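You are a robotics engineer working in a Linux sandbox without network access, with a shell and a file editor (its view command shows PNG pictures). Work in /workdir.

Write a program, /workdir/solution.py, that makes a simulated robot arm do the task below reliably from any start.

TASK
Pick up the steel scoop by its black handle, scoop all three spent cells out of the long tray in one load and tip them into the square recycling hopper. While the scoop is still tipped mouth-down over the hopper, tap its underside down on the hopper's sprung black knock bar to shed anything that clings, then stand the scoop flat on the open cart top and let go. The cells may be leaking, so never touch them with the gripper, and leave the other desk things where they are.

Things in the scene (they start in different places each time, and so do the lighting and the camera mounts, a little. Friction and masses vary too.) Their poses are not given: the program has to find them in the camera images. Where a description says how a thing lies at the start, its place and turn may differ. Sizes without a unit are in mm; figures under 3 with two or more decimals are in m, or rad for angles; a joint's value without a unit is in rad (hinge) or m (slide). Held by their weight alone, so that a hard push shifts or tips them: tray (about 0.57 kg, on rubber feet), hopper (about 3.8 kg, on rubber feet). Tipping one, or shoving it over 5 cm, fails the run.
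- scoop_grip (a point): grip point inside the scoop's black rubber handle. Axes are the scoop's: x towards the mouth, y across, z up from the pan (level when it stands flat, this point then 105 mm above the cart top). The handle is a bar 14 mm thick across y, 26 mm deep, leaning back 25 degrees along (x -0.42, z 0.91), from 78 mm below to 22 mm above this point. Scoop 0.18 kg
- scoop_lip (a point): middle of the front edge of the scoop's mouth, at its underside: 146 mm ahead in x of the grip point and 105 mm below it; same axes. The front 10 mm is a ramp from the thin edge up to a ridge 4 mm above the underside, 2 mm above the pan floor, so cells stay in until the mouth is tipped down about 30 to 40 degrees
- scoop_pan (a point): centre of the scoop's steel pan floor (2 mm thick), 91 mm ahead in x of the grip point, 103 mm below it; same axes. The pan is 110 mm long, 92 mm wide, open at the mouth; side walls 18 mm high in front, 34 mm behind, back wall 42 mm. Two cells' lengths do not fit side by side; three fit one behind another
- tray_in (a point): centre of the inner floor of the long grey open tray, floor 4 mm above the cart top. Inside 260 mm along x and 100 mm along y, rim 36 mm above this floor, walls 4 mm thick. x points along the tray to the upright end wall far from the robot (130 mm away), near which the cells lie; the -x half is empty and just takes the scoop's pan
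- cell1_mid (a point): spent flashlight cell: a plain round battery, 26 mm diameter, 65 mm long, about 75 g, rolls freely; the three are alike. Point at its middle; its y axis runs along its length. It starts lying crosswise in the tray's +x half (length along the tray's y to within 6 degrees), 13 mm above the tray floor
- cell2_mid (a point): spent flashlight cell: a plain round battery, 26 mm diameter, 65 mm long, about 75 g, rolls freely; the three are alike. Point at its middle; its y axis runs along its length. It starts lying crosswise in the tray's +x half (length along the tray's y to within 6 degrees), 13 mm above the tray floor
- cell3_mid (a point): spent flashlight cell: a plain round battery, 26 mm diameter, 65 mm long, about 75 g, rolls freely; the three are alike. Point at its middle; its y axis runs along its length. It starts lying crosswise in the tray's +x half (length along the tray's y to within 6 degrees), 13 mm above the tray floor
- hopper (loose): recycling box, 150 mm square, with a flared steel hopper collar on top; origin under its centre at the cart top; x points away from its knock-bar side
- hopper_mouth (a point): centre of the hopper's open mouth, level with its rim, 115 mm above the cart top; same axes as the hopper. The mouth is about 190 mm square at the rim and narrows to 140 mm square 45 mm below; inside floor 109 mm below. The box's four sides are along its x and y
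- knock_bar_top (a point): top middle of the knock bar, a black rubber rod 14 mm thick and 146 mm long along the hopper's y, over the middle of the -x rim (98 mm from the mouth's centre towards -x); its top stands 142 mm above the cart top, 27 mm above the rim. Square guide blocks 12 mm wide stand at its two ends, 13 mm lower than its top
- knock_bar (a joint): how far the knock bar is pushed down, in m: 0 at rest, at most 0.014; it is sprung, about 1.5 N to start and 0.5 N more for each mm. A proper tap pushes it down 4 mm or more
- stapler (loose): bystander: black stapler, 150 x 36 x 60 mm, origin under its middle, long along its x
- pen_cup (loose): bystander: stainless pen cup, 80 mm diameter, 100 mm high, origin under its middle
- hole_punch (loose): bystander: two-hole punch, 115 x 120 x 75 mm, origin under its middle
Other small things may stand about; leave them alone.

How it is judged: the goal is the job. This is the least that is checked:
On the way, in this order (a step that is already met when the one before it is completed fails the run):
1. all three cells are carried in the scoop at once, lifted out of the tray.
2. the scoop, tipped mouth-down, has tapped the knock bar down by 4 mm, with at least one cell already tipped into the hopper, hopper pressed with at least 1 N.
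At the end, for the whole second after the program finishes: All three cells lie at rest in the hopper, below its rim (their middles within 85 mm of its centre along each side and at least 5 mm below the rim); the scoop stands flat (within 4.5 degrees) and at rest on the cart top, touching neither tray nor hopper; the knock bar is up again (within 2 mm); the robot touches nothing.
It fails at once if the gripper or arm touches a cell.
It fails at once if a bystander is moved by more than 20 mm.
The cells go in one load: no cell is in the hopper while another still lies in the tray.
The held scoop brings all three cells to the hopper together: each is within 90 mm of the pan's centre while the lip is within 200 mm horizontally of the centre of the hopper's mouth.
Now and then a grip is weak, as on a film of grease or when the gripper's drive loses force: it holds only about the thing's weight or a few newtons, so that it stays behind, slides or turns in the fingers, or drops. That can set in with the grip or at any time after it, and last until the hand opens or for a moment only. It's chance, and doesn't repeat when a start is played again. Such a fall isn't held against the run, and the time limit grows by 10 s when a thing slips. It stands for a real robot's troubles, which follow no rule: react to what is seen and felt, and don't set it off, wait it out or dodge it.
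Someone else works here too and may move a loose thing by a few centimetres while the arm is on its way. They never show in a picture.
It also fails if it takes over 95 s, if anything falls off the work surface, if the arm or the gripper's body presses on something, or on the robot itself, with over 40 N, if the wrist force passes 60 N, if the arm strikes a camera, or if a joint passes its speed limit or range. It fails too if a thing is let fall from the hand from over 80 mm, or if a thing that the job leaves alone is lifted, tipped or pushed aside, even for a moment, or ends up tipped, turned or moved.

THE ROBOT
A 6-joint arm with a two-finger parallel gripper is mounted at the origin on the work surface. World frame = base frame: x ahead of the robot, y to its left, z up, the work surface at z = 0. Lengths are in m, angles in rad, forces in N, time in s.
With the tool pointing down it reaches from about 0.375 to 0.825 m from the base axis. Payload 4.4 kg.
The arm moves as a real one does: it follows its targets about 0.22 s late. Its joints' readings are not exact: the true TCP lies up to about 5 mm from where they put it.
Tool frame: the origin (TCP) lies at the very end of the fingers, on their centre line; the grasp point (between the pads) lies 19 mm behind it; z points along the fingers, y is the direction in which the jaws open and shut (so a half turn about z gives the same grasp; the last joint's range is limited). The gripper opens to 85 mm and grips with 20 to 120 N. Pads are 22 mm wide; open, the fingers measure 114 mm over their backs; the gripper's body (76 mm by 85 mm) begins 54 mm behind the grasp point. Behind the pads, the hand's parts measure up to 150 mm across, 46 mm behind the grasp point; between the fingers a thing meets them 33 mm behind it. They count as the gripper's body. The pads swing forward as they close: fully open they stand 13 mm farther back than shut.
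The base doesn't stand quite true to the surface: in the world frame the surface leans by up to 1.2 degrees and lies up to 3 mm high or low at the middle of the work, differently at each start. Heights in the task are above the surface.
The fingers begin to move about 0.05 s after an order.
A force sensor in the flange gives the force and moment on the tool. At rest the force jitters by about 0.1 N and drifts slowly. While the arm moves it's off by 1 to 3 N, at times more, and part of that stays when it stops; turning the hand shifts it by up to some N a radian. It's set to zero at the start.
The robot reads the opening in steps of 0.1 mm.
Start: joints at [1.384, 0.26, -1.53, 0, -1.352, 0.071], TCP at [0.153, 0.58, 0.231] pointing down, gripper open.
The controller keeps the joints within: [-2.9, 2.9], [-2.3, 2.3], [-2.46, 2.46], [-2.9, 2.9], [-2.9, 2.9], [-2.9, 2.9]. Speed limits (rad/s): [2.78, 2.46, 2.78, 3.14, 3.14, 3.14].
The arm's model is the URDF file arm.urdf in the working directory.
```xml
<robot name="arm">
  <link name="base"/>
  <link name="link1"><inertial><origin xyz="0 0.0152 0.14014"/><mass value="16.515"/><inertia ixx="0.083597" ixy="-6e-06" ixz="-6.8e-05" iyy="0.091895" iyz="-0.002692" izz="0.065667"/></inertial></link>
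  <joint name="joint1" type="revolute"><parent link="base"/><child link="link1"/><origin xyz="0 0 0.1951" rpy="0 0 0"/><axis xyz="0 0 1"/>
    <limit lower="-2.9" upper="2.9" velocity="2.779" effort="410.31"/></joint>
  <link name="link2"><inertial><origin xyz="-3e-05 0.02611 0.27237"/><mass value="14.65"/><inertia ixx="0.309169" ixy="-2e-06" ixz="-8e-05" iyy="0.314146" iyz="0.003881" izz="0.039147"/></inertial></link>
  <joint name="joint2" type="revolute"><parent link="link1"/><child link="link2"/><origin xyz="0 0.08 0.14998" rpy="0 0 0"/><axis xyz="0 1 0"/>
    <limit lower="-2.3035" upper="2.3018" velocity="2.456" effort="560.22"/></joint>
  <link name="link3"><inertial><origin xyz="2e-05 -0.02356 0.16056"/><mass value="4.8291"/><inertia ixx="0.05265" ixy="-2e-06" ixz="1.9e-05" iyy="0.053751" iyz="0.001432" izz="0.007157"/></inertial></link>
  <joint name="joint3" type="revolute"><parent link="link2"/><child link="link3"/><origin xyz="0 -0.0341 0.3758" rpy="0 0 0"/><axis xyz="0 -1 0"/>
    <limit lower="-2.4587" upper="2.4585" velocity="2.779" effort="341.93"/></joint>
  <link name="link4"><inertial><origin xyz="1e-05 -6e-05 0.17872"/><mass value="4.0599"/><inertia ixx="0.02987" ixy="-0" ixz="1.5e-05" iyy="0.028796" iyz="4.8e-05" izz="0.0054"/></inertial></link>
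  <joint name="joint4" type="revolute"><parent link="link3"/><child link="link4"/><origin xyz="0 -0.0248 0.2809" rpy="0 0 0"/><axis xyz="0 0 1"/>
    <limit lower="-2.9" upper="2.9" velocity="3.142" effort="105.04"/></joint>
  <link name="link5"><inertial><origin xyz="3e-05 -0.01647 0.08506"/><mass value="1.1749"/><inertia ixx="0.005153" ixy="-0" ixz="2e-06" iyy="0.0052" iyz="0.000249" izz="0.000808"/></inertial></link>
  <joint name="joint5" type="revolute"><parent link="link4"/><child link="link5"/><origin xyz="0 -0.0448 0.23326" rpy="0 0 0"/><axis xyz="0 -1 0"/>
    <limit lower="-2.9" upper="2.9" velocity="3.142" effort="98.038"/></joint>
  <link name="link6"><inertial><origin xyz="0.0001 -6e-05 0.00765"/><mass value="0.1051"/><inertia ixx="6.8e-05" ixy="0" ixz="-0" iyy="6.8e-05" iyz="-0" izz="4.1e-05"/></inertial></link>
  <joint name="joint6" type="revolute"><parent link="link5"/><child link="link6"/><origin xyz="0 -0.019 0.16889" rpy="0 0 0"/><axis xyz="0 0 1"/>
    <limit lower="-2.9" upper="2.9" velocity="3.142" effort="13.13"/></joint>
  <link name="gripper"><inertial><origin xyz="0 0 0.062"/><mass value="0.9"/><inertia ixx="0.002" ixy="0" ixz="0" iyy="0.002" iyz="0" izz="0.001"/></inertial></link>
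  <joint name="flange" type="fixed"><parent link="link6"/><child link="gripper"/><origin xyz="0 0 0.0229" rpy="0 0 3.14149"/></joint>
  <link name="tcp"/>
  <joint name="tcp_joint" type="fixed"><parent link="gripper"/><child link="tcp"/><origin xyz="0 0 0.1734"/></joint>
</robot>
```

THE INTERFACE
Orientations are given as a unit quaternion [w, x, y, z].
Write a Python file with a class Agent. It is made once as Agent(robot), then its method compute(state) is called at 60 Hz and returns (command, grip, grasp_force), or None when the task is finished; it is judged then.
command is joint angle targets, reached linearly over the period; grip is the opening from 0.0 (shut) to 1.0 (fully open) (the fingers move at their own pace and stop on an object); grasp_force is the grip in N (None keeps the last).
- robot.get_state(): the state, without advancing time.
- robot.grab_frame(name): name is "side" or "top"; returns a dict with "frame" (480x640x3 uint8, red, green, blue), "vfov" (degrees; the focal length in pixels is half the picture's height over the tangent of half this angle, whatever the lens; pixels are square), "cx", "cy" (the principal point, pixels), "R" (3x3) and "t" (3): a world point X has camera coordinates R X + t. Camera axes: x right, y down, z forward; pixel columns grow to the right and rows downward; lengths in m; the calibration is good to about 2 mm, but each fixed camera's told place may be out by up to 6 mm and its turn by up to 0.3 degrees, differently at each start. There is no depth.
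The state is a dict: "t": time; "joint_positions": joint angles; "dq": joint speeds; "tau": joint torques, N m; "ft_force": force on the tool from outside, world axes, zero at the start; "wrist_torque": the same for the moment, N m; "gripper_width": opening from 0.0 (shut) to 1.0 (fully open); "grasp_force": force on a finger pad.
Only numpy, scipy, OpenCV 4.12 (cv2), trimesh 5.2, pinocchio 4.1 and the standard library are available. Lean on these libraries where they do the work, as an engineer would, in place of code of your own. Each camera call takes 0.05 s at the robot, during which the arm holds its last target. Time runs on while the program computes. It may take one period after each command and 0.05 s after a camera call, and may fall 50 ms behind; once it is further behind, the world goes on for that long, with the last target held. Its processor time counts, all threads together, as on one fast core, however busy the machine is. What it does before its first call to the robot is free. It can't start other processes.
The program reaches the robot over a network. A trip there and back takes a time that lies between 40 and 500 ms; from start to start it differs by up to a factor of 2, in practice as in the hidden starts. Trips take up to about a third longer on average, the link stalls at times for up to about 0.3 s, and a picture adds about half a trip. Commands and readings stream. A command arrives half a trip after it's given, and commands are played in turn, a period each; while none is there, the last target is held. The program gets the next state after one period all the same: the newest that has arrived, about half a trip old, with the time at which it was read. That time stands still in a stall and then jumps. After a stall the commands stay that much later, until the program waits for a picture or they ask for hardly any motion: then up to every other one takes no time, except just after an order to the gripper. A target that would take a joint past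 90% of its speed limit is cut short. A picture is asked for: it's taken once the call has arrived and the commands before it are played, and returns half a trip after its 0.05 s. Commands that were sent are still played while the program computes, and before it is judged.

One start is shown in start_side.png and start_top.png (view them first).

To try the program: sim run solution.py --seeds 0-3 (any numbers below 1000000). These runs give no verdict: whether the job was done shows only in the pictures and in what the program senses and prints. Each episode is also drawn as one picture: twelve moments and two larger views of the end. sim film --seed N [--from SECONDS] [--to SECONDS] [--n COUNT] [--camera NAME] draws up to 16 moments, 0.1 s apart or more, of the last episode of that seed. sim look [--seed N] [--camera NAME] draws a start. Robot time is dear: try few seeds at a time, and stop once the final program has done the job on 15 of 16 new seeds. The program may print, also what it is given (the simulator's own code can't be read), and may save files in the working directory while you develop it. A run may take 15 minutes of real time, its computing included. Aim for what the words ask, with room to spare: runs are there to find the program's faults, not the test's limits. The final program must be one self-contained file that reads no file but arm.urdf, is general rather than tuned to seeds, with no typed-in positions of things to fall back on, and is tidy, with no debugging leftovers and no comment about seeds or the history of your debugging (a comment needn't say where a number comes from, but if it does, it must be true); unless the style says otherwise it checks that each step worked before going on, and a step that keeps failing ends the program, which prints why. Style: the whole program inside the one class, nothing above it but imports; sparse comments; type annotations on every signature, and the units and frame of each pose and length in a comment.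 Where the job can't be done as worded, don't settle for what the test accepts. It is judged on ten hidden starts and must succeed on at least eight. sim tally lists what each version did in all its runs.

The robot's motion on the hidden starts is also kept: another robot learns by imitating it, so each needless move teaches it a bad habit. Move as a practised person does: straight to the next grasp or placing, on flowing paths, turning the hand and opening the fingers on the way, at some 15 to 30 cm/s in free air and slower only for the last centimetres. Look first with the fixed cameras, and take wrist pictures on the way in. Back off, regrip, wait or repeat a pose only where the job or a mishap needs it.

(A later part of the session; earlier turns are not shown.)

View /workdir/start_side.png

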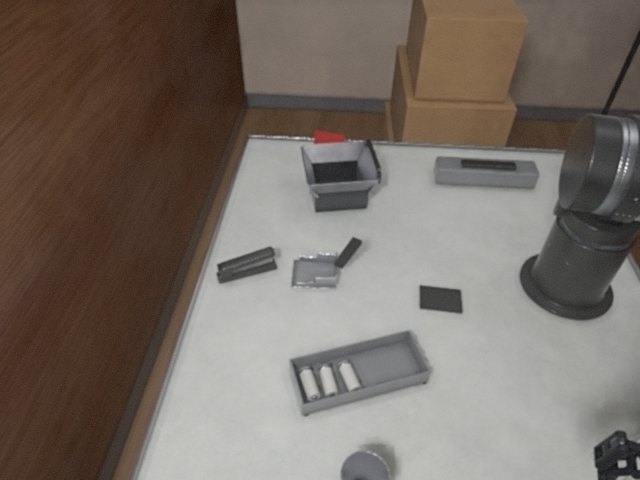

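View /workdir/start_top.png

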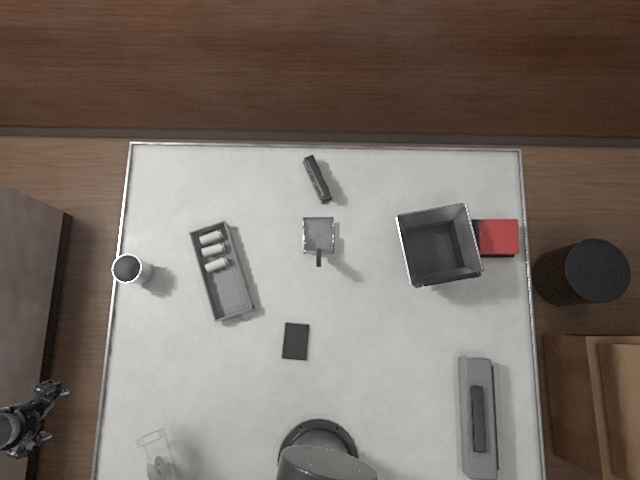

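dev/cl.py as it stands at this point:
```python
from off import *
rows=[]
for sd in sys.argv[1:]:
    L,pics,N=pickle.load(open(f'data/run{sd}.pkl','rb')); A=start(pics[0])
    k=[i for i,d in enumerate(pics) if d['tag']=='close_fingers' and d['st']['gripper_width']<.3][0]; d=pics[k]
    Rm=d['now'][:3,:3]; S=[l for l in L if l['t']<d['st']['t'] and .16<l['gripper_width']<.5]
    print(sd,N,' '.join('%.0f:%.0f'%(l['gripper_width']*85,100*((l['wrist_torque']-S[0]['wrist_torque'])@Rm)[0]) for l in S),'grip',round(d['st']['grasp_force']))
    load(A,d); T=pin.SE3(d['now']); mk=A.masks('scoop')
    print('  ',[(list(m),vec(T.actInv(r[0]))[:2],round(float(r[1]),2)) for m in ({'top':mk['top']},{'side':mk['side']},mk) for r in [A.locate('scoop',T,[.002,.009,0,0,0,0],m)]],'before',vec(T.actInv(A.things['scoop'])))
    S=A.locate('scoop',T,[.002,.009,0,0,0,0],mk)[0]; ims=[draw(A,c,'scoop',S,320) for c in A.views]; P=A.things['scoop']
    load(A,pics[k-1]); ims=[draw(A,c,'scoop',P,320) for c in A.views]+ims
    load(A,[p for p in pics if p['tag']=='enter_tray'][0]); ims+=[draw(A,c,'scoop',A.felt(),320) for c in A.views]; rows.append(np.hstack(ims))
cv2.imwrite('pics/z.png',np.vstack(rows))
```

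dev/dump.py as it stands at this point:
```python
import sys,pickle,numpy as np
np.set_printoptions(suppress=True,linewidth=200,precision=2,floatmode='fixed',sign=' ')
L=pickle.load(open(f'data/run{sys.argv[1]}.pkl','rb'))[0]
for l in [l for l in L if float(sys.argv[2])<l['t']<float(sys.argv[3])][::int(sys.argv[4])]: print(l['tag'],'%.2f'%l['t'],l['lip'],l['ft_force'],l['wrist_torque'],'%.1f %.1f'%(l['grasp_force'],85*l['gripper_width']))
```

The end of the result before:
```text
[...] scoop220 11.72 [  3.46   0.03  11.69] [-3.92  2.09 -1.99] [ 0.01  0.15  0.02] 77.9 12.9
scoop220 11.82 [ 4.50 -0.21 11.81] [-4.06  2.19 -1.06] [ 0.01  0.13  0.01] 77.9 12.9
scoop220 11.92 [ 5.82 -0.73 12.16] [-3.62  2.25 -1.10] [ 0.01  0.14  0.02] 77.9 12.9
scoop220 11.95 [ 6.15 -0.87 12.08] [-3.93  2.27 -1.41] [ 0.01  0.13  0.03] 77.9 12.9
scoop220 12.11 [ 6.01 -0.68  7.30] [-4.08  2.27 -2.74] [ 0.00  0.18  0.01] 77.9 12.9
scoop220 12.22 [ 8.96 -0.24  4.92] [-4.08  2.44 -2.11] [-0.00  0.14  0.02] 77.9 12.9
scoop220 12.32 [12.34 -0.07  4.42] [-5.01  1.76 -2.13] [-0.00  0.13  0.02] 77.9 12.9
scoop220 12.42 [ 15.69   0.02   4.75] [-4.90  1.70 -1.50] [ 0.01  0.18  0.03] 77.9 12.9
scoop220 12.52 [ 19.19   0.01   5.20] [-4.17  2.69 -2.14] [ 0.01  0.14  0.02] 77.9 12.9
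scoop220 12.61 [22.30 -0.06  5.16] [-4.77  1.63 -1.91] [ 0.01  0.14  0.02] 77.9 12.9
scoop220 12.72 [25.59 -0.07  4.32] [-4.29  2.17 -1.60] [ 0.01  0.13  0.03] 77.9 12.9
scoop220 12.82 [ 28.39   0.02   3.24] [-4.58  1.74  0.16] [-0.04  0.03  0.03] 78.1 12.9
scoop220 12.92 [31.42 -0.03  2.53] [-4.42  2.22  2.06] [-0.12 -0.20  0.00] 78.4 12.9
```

```bash
cd /workdir; python3 dev/cl.py 36 40 42 | cut -c1-400; python3 dev/dump.py 40 6.3 16 10; sim film --seed 40 --from 8 --to 26 --n 16
```

View /workdir/pics/z.png

```text
36 {'sag00': 0.007, 'sag10': 0.044, 'sag01': 0.065} 42:0 39:0 37:1 34:-0 32:-1 29:-1 27:-0 26:0 25:-1 24:0 23:1 22:1 21:0 20:-0 20:-0 18:6 17:7 16:7 15:6 15:24 14:26 grip 78
   [(['top'], array([2.4, 1.6]), 0.47), (['side'], array([2.7, 7. ]), 0.6), (['top', 'side'], array([2.2, 3.8]), 0.53)] before [ 0.  -0.1  0.2 -0.  -0.  -0. ]
40 {'sag00': 0.002, 'sag10': 0.172, 'sag01': 0.011} 40:0 38:-1 37:-2 33:-1 30:-1 28:-2 27:-2 26:0 25:-1 24:-2 23:-2 22:-1 21:-1 20:-2 19:-1 18:-2 17:-2 16:-1 15:10 14:38 grip 78
   [(['top'], array([-0.5, -3.2]), 0.87), (['side'], array([-0.9, -2.1]), 0.81), (['top', 'side'], array([-0.7, -2.6]), 0.88)] before [-0.7 -0.2 -0.8 -0.   0.1  0. ]
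42 {'sag00': 0.001, 'sag10': 0.025, 'sag01': 0.065} 40:0 38:-0 35:0 33:-1 30:0 28:1 27:-1 26:-0 26:-0 26:-0 26:-0 26:-0 21:10 20:11 20:-0 20:3 20:3 20:2 19:1 18:1 17:0 16:-0 15:18 14:35 14:-10 grip 78
   [(['top'], array([ 1.5, -7.3]), 0.63), (['side'], array([ 0.5, -5.7]), 0.68), (['top', 'side'], array([ 1., -6.]), 0.71)] before [-0.5 -0.3 -0.8 -0.1  0.1  0. ]
enter171 6.58 [ 135.93 -330.65   -3.94] [-1.63 -0.22 12.30] [ 0.11 -0.20 -0.01] 77.6 12.9
enter171 6.73 [ 135.93 -330.66   -3.94] [-1.66 -0.28 12.47] [ 0.12 -0.17 -0.02] 77.7 12.9
enter171 6.91 [ 135.95 -330.65   -3.92] [-1.00 -0.56 10.66] [ 0.09 -0.22 -0.01] 77.6 12.9
enter171 7.08 [ 134.33 -331.47   -0.76] [ 0.50 -0.95 -1.86] [ 0.13  0.25  0.03] 77.7 12.9
enter171 7.24 [ 130.14 -334.01   16.70] [-0.70 -0.62 -2.52] [ 0.12  0.28  0.01] 77.8 12.9
enter171 7.40 [ 131.27 -335.08   45.77] [ 0.26 -0.15 -1.86] [ 0.07  0.27 -0.00] 77.8 12.9
enter171 7.58 [ 126.92 -324.44   71.27] [ 0.84 -1.35 -1.82] [ 0.03  0.22 -0.00] 77.8 12.9
enter171 7.74 [ 115.43 -294.20   82.58] [ 0.34 -0.40 -2.23] [ 0.08  0.24  0.02] 77.8 12.9
enter171 7.91 [  99.74 -253.97   87.22] [ 0.14 -1.02 -1.40] [ 0.09  0.26  0.01] 77.8 12.9
enter171 8.07 [  84.31 -211.26   92.97] [ 0.71 -1.01 -1.68] [ 0.09  0.23  0.01] 77.8 12.9
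enter171 8.24 [  67.13 -168.91   95.12] [ 0.69 -0.70 -2.02] [ 0.08  0.20  0.02] 77.8 12.9
enter171 8.41 [  49.49 -126.75   96.42] [-0.52 -0.52 -2.65] [ 0.08  0.17  0.03] 77.8 12.9
enter171 8.57 [ 31.83 -84.60  98.30] [-0.22 -0.40 -1.83] [ 0.06  0.14  0.01] 77.8 12.9
enter171 8.74 [ 14.89 -44.65  98.96] [-0.15 -0.05 -1.03] [ 0.10  0.16  0.04] 77.8 12.9
enter171 8.90 [  1.33 -19.03  89.95] [-0.14 -0.66 -0.73] [ 0.04  0.24  0.02] 77.8 12.9
enter171 9.07 [-1.55 -2.42 72.37] [ 0.46 -0.65 -2.56] [ 0.08  0.12  0.01] 77.8 12.9
enter178 9.62 [-5.09  0.68 58.04] [ 0.40 -0.75 -1.28] [ 0.04  0.12  0.02] 77.8 12.9
enter178 9.78 [-5.65  0.32 56.69] [ 0.12 -1.14 -1.56] [ 0.06  0.12  0.02] 77.8 12.9
enter178 9.95 [-6.02 -0.10 54.89] [ 0.52 -0.64 -1.31] [ 0.05  0.11  0.01] 77.8 12.9
enter178 10.12 [-6.11 -0.21 50.69] [ 0.26 -0.62 -1.30] [ 0.04  0.11  0.01] 77.8 12.9
enter178 10.28 [-5.89  0.11 44.82] [ 1.37 -0.45 -1.49] [ 0.03 -0.04  0.02] 16.8 13.7
enter178 10.45 [-6.22 -0.14 39.39] [ 0.53 -0.11 -1.32] [ 0.02  0.09  0.03] 77.8 12.9
enter178 10.62 [-6.09  0.00 36.08] [ 0.84 -0.95 -1.63] [ 0.05  0.09  0.03] 77.8 12.9
enter178 10.78 [-6.03  0.13 33.50] [ 0.69 -0.51 -1.95] [ 0.03  0.09  0.02] 77.8 12.9
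enter178 10.94 [-6.42  0.29 30.31] [ 0.82 -0.87 -1.39] [ 0.03  0.09  0.02] 77.8 12.9
enter178 11.12 [-7.11  0.89 25.22] [ 0.41 -0.84 -2.20] [ 0.03  0.10  0.02] 77.8 12.9
enter178 11.28 [-4.92 -1.38 18.86] [-0.24 -0.88  0.02] [ 0.06  0.24  0.02] 78.0 12.9
scoop220 11.44 [-1.26 -0.69 16.79] [-4.01 -1.30 16.76] [-0.12 -0.96 -0.09] 80.2 12.9
scoop220 11.62 [ 1.56 -0.48 15.43] [-2.18  0.22  4.05] [ 0.24 -0.30  0.07] 78.6 12.9
scoop220 11.78 [ 6.94 -0.35 16.38] [-1.56 -0.82 -0.52] [ 0.11  0.10  0.04] 78.0 12.9
scoop220 11.95 [19.84 -0.60 17.45] [-0.81 -1.25 -1.77] [ 0.06  0.20  0.01] 77.8 12.9
scoop220 12.12 [33.88 -0.25 17.13] [-0.28 -0.66 -1.82] [ 0.07  0.19  0.01] 77.8 12.9
scoop220 12.28 [45.67 -0.90 16.52] [-0.07 -0.46 -1.53] [ 0.06  0.19  0.01] 78.0 12.9
scoop220 12.45 [58.17 -0.15 18.03] [ 0.43 -0.64 -1.93] [ 0.05  0.20 -0.00] 77.9 12.9
scoop220 12.61 [69.67 -0.13 18.35] [ 0.11 -0.36 -2.25] [ 0.10  0.36  0.04] 77.8 12.9
scoop220 12.78 [81.52 -0.37 17.68] [ 0.41 -1.02 -1.64] [ 0.07  0.29  0.02] 77.8 12.9
scoop220 12.94 [ 92.48   0.13  17.03] [-0.27 -0.37 -2.85] [ 0.07  0.31  0.00] 77.9 12.9
scoop220 13.12 [ 104.10    0.29   16.65] [-0.94 -0.63 -4.10] [ 0.12  0.55  0.01] 77.9 12.9
scoop220 13.28 [ 113.29    0.40   16.27] [-1.18 -0.58 -2.54] [ 0.12  0.25  0.02] 78.0 12.9
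scoop220 13.45 [ 119.19    0.59   16.12] [-0.54 -0.81 -1.08] [ 0.12  0.31  0.00] 78.1 12.9
scoop220 13.61 [ 122.58    0.71   16.17] [-2.02 -0.51 -1.12] [ 0.16  0.50 -0.01] 78.2 12.9
scoop220 13.78 [ 124.87    0.71   16.04] [-2.11 -0.45 -0.75] [ 0.18  0.46  0.02] 78.2 12.9
scoop220 13.95 [ 126.69    0.64   15.79] [-2.09 -0.35  0.91] [ 0.19  0.32  0.02] 78.4 12.9
scoop220 14.11 [ 128.16    0.56   15.53] [-2.66 -0.49  2.22] [ 0.20  0.18  0.02] 78.6 12.9
scoop220 14.28 [ 129.78    0.52   15.35] [-2.49 -0.53  3.42] [ 0.19  0.10  0.02] 78.7 12.9
scoop220 14.44 [ 131.23    0.51   15.25] [-2.27 -0.53  3.37] [ 0.16  0.04  0.02] 78.8 12.9
scoop220 14.61 [ 132.77    0.60   15.24] [-2.02 -0.65  3.08] [ 0.13  0.03 -0.01] 78.8 12.9
scoop220 14.78 [ 134.45    0.70   15.28] [-2.01 -0.30  2.65] [ 0.11  0.02 -0.01] 78.8 12.9
recov323 14.95 [ 136.05    0.81   15.35] [-1.91 -0.48  2.47] [ 0.10  0.04  0.01] 78.8 12.9
recov323 15.12 [ 137.33    1.05   15.43] [-1.71 -0.30  1.91] [ 0.03  0.08 -0.03] 78.6 12.9
recov323 15.28 [ 137.12    0.73   15.26] [ 0.74 -0.20  0.58] [ 0.24 -0.41  0.09] 78.4 12.9
recov327 15.45 [ 137.94    0.80   14.35] [-4.95 -0.36 10.86] [ 0.10 -0.17  0.03] 79.6 12.9
recov327 15.61 [ 137.06    0.50   12.14] [ 0.08 -0.59  0.19] [ 0.06  0.06  0.03] 0.0 17.6
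recov327 15.78 [136.71  -0.39  10.62] [ 0.26 -0.99  0.41] [ 0.05  0.07  0.03] 0.0 43.4
recov327 15.95 [136.70  -0.40  10.60] [-0.14 -0.86  0.51] [ 0.05  0.05  0.01] 0.0 51.1
picture: /workdir/pics/part_1_40.png
```

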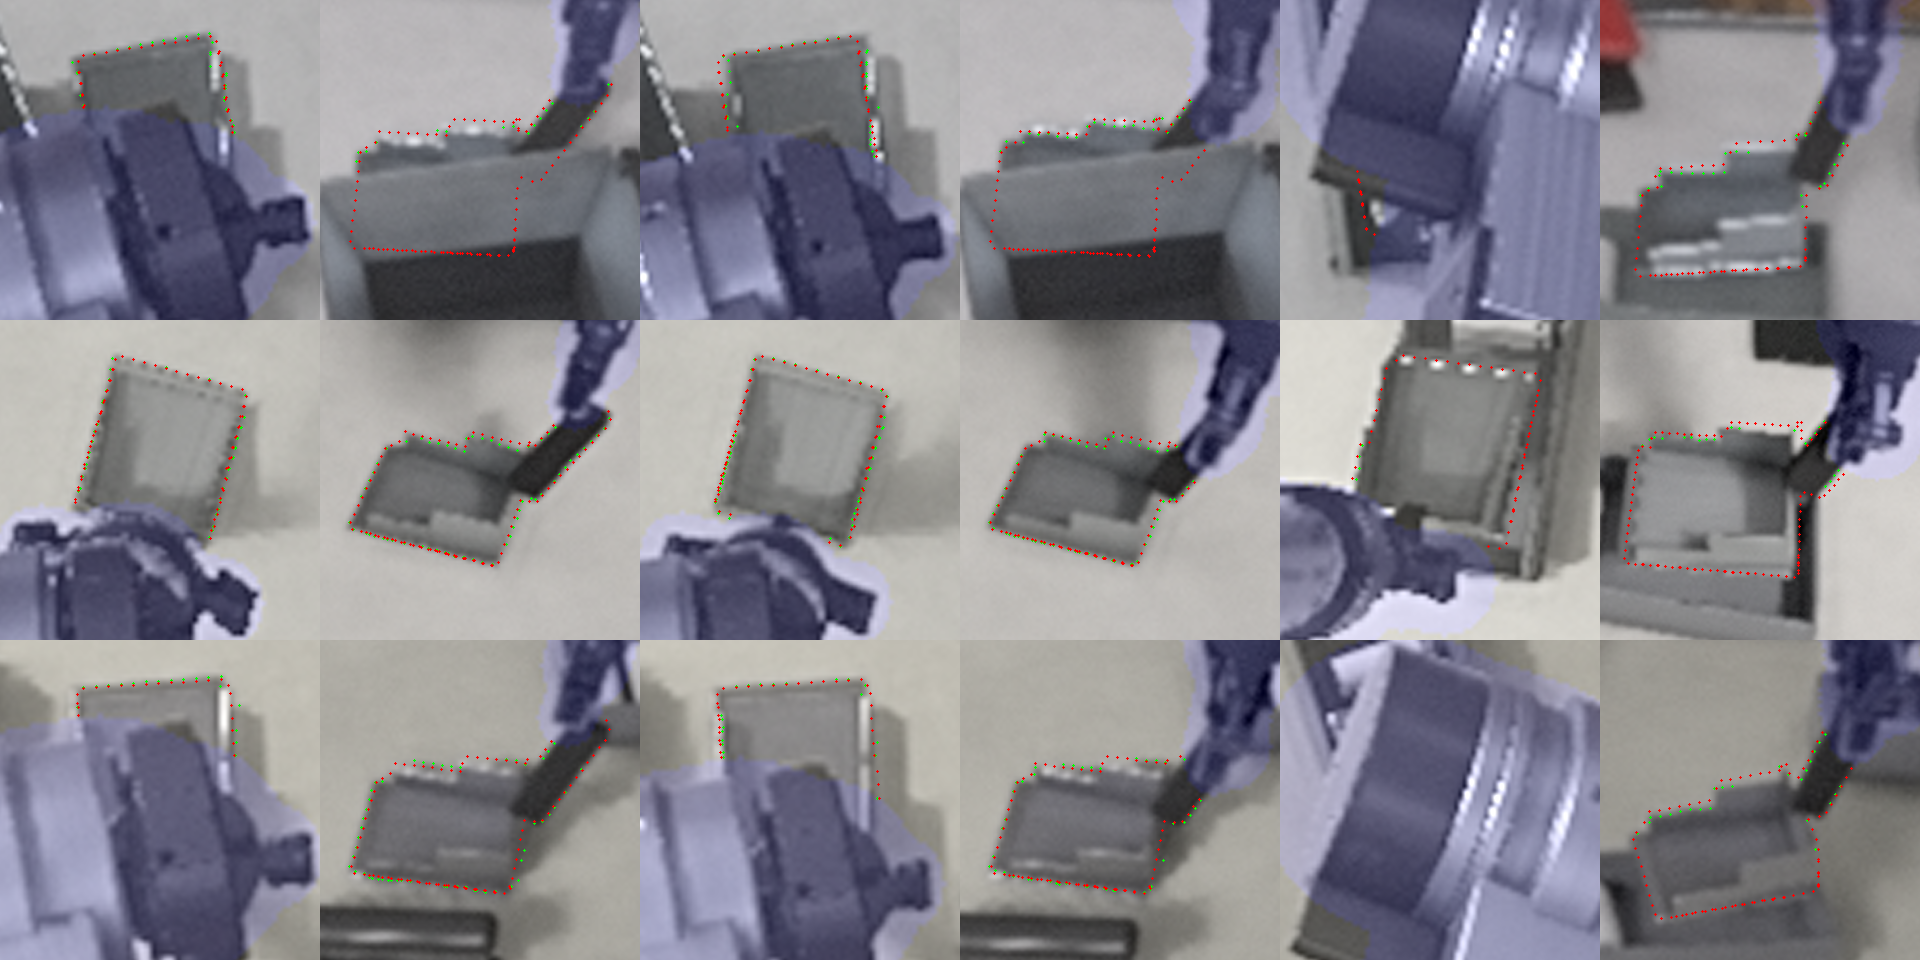

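View /workdir/pics/part_1_40.png

```bash
cd /workdir; python3 dev/dump.py 40 10.08 10.42 1; python3 - <<'EOF'
import pickle,numpy as np
for sd,t in((36,22.7),(42,24.2),(43,23.6)):
    L=pickle.load(open(f'data/run{sd}.pkl','rb'))[0]
    print(sd); 
    for l in [l for l in L if t-2.2<l['t']<t+.6][::6]: print(l['tag'],'%.2f sag %.3f fz %.1f my %.2f pitch %.1f z %.1f'%(l['t'],l['sag'],l['ft_force'][2],l['wrist_torque'][1],np.degrees(l['pos'][4]),l['pos'][2]*1e3))
EOF
```

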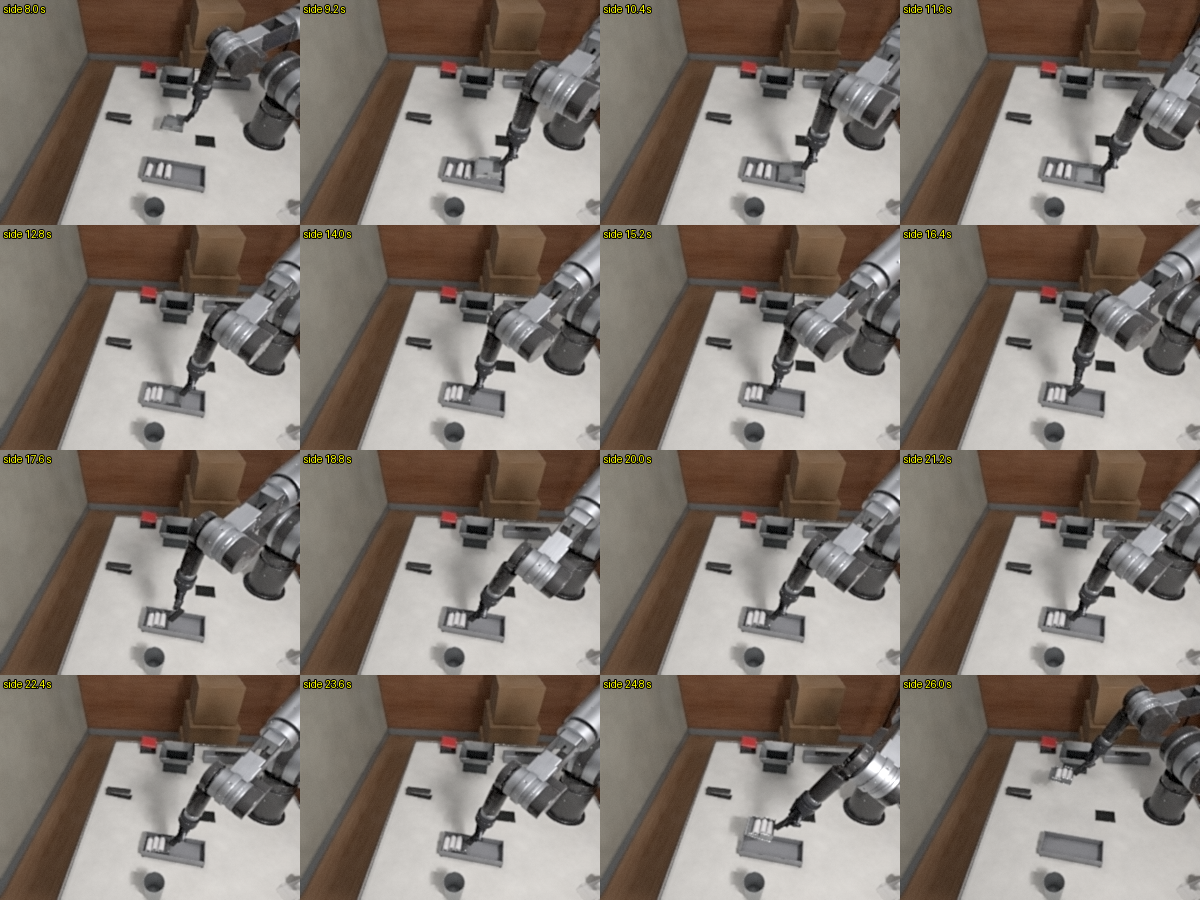

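```text
enter178 10.08 [-6.17 -0.28 51.69] [ 0.54 -0.74 -1.25] [ 0.03  0.12  0.02] 77.8 12.9
enter178 10.09 [-6.16 -0.25 51.46] [ 0.15 -0.88 -1.10] [ 0.03  0.11  0.02] 77.8 12.9
enter178 10.12 [-6.11 -0.21 50.69] [ 0.26 -0.62 -1.30] [ 0.04  0.11  0.01] 77.8 12.9
enter178 10.13 [-6.06 -0.15 50.18] [ 0.45 -0.71 -1.65] [ 0.03  0.11  0.02] 77.8 12.9
enter178 10.15 [-6.02 -0.11 49.63] [ 0.95 -0.58 -1.48] [ 0.02  0.12  0.01] 77.8 12.9
enter178 10.16 [-6.01 -0.03 49.36] [ 1.49  0.88 -1.41] [ 0.19 -0.03  0.01] 77.8 12.9
enter178 10.18 [-5.96  0.00 48.48] [ 0.66 -0.19 -1.08] [ 0.06  0.04  0.01] 77.9 12.9
enter178 10.19 [-5.97  0.04 48.17] [ 0.98  0.00 -0.96] [ 0.09  0.06  0.01] 77.9 12.9
enter178 10.21 [-5.91  0.05 47.59] [ 1.01 -0.56 -0.94] [-0.01  0.06  0.00] 78.0 12.9
enter178 10.23 [-5.92  0.10 46.67] [ 1.35 -0.57 -0.83] [ 0.01  0.01  0.02] 42.6 13.3
enter178 10.25 [-5.89  0.10 46.05] [ 1.01 -0.66 -0.57] [ 0.01 -0.02  0.02] 25.3 13.6
enter178 10.27 [-5.89  0.13 45.46] [ 1.15 -0.62 -0.77] [ 0.02 -0.05  0.02] 19.5 13.7
enter178 10.28 [-5.89  0.11 44.82] [ 1.37 -0.45 -1.49] [ 0.03 -0.04  0.02] 16.8 13.7
enter178 10.29 [-5.99  0.09 44.48] [-3.46  0.46 -4.36] [ 0.27  1.53 -0.02] 82.1 12.9
enter178 10.32 [-6.05 -0.02 43.56] [ 2.27 -0.76 -0.36] [-0.05 -0.22  0.01] 77.8 12.9
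enter178 10.33 [-6.14 -0.04 42.92] [-0.20 -0.44 -1.85] [ 0.09  0.23  0.02] 77.8 12.9
enter178 10.35 [-6.14 -0.02 42.37] [ 1.04 -1.17 -1.27] [-0.00  0.05  0.02] 77.8 12.9
enter178 10.37 [-6.13 -0.03 41.84] [ 0.25 -0.65 -1.54] [ 0.07  0.09  0.02] 77.8 12.9
enter178 10.38 [-6.17 -0.07 41.27] [ 0.46 -0.71 -1.81] [ 0.03  0.07  0.02] 77.8 12.9
enter178 10.39 [-6.17 -0.09 41.00] [ 0.27 -0.61 -1.94] [ 0.04  0.10  0.01] 77.8 12.9
enter178 10.42 [-6.19 -0.12 40.30] [ 0.56 -0.04 -1.78] [ 0.02  0.08  0.01] 77.8 12.9
36
pour237 20.51 sag -0.044 fz 1.2 my -0.50 pitch 37.7 z 150.9
pour237 20.62 sag -0.037 fz 0.6 my -0.60 pitch 42.1 z 147.9
pour237 20.72 sag -0.037 fz 0.7 my -0.65 pitch 45.1 z 144.5
pour237 20.82 sag -0.041 fz 1.1 my -0.68 pitch 47.1 z 140.7
tap27 20.91 sag 0.002 fz 1.2 my -0.70 pitch 48.2 z 138.1
tap27 21.01 sag -0.005 fz 0.5 my -0.70 pitch 48.7 z 137.8
tap27 21.12 sag -0.005 fz 1.0 my -0.67 pitch 48.7 z 139.1
tap27 21.22 sag -0.001 fz 0.7 my -0.69 pitch 48.7 z 139.2
tap27 21.32 sag 0.005 fz 0.7 my -0.69 pitch 48.7 z 139.2
tap27 21.42 sag 0.004 fz 0.8 my -0.68 pitch 48.7 z 139.2
tap27 21.52 sag 0.009 fz 1.3 my -0.69 pitch 48.4 z 137.8
tap27 21.62 sag -0.001 fz 1.5 my -0.67 pitch 48.2 z 135.5
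tap27 21.72 sag -0.002 fz 1.4 my -0.68 pitch 48.3 z 132.1
tap27 21.77 sag -0.002 fz 1.6 my -0.69 pitch 48.4 z 130.0
tap27 21.77 sag -0.002 fz 1.6 my -0.69 pitch 48.4 z 130.0
tap27 22.02 sag 0.013 fz 3.4 my -0.72 pitch 48.8 z 122.6
tap27 22.12 sag -0.048 fz 3.4 my -0.61 pitch 48.7 z 122.2
tap27 22.22 sag -0.077 fz 3.8 my -0.61 pitch 48.6 z 121.4
tap27 22.32 sag -0.086 fz 4.1 my -0.66 pitch 48.6 z 119.9
tap27 22.42 sag -0.031 fz 5.2 my -0.78 pitch 48.6 z 117.7
tap27 22.52 sag 0.056 fz 6.7 my -0.87 pitch 48.7 z 115.1
tap27 22.62 sag 0.128 fz 7.3 my -0.97 pitch 48.7 z 112.9
put_d257 22.72 sag 0.065 fz 7.6 my -1.14 pitch 48.8 z 111.9
recov312 22.82 sag 0.088 fz 6.5 my -0.89 pitch 48.8 z 111.7
recov312 22.92 sag -0.056 fz 4.0 my -0.49 pitch 49.1 z 117.5
recov312 23.01 sag -0.131 fz 0.7 my -0.69 pitch 48.8 z 123.0
recov312 23.12 sag -0.153 fz 0.2 my -0.70 pitch 48.6 z 127.0
recov315 23.22 sag -0.162 fz 0.6 my -0.68 pitch 48.7 z 128.2
42
pour238 22.01 sag -0.222 fz -1.6 my -0.54 pitch 47.9 z 141.4
tap27 22.11 sag -0.002 fz -1.1 my -0.49 pitch 48.2 z 143.0
tap27 22.21 sag -0.007 fz -1.2 my -0.50 pitch 48.3 z 144.0
tap27 22.31 sag -0.011 fz -1.6 my -0.50 pitch 48.2 z 144.8
tap27 22.41 sag -0.014 fz -1.4 my -0.49 pitch 48.2 z 145.1
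tap27 22.51 sag -0.017 fz -1.3 my -0.49 pitch 48.2 z 145.1
tap27 22.61 sag -0.018 fz -1.5 my -0.49 pitch 48.2 z 145.1
tap27 22.71 sag -0.006 fz -0.8 my -0.53 pitch 48.0 z 144.2
tap27 22.81 sag 0.004 fz -0.9 my -0.53 pitch 48.0 z 141.2
tap27 22.91 sag 0.007 fz -0.7 my -0.53 pitch 48.2 z 137.9
tap27 22.98 sag 0.013 fz -0.4 my -0.54 pitch 48.2 z 135.8
tap27 22.98 sag 0.013 fz -0.4 my -0.54 pitch 48.2 z 135.8
tap27 23.20 sag 0.001 fz -1.6 my -0.52 pitch 48.1 z 131.7
tap27 23.31 sag -0.010 fz -1.2 my -0.50 pitch 48.1 z 130.7
tap27 23.41 sag -0.006 fz -1.2 my -0.49 pitch 48.0 z 129.7
tap27 23.51 sag 0.006 fz -0.8 my -0.53 pitch 48.0 z 128.1
tap27 23.61 sag 0.008 fz 1.1 my -0.49 pitch 48.0 z 125.8
tap27 23.71 sag 0.039 fz 3.0 my -0.57 pitch 48.1 z 122.9
tap27 23.81 sag 0.099 fz 3.6 my -0.58 pitch 48.2 z 119.9
tap27 23.91 sag 0.150 fz 5.6 my -0.61 pitch 48.2 z 117.3
tap27 24.01 sag 0.159 fz 6.4 my -0.55 pitch 48.2 z 115.2
put_d257 24.11 sag 0.000 fz 7.2 my -0.55 pitch 48.2 z 113.9
recov312 24.21 sag 0.100 fz 7.1 my -0.47 pitch 48.3 z 112.6
recov312 24.31 sag -0.118 fz 3.9 my -0.26 pitch 48.5 z 116.2
recov312 24.40 sag -0.213 fz -0.5 my -0.44 pitch 48.3 z 122.4
recov312 24.50 sag -0.177 fz -0.6 my -0.54 pitch 48.1 z 126.3
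recov312 24.61 sag -0.169 fz -0.4 my -0.51 pitch 48.2 z 128.5
recov312 24.71 sag -0.162 fz -1.3 my -0.51 pitch 48.3 z 129.1
43
pour237 21.42 sag 0.048 fz -3.3 my -0.59 pitch 39.3 z 148.8
pour237 21.51 sag 0.072 fz -3.7 my -0.65 pitch 40.9 z 146.2
pour237 21.62 sag 0.068 fz -2.6 my -0.45 pitch 42.6 z 152.7
pour238 21.72 sag 0.077 fz -1.6 my -0.52 pitch 43.9 z 158.7
pour238 21.82 sag 0.092 fz -2.1 my -0.65 pitch 45.4 z 156.2
pour238 21.91 sag 0.098 fz -3.1 my -0.68 pitch 46.7 z 149.0
tap27 22.02 sag -0.002 fz -3.6 my -0.69 pitch 47.8 z 141.9
tap27 22.12 sag -0.006 fz -2.5 my -0.65 pitch 48.1 z 141.1
tap27 22.21 sag -0.000 fz -2.7 my -0.65 pitch 48.0 z 142.1
tap27 22.32 sag -0.002 fz -2.7 my -0.66 pitch 48.0 z 142.7
tap27 22.42 sag -0.001 fz -2.9 my -0.67 pitch 48.0 z 142.7
tap27 22.51 sag -0.010 fz -2.7 my -0.64 pitch 48.0 z 142.7
tap27 22.61 sag -0.012 fz -2.3 my -0.65 pitch 47.7 z 141.9
tap27 22.71 sag -0.008 fz -2.0 my -0.65 pitch 47.5 z 140.6
tap27 22.81 sag 0.001 fz -2.7 my -0.67 pitch 47.6 z 137.5
tap27 22.91 sag -0.002 fz -3.4 my -0.64 pitch 47.8 z 133.5
tap27 23.01 sag -0.015 fz -2.8 my -0.63 pitch 48.0 z 129.7
tap27 23.11 sag -0.004 fz -0.8 my -0.65 pitch 48.0 z 126.9
tap27 23.21 sag -0.013 fz 1.0 my -0.62 pitch 48.0 z 124.8
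tap27 23.32 sag 0.011 fz 1.7 my -0.62 pitch 48.0 z 122.8
tap27 23.41 sag -0.046 fz 2.7 my -0.60 pitch 48.0 z 121.1
tap27 23.52 sag -0.028 fz 3.0 my -0.74 pitch 48.0 z 120.1
put_d257 23.61 sag 0.028 fz 0.3 my -0.99 pitch 48.1 z 120.8
recov312 23.71 sag 0.040 fz -2.7 my -0.62 pitch 48.2 z 127.5
recov312 23.81 sag 0.021 fz -2.9 my -0.70 pitch 47.9 z 133.2
recov315 23.91 sag 0.004 fz -2.7 my -0.66 pitch 47.8 z 136.0
recov315 24.02 sag 0.000 fz -3.0 my -0.66 pitch 48.0 z 136.4
recov315 24.11 sag -0.012 fz -2.9 my -0.64 pitch 48.0 z 136.6
```

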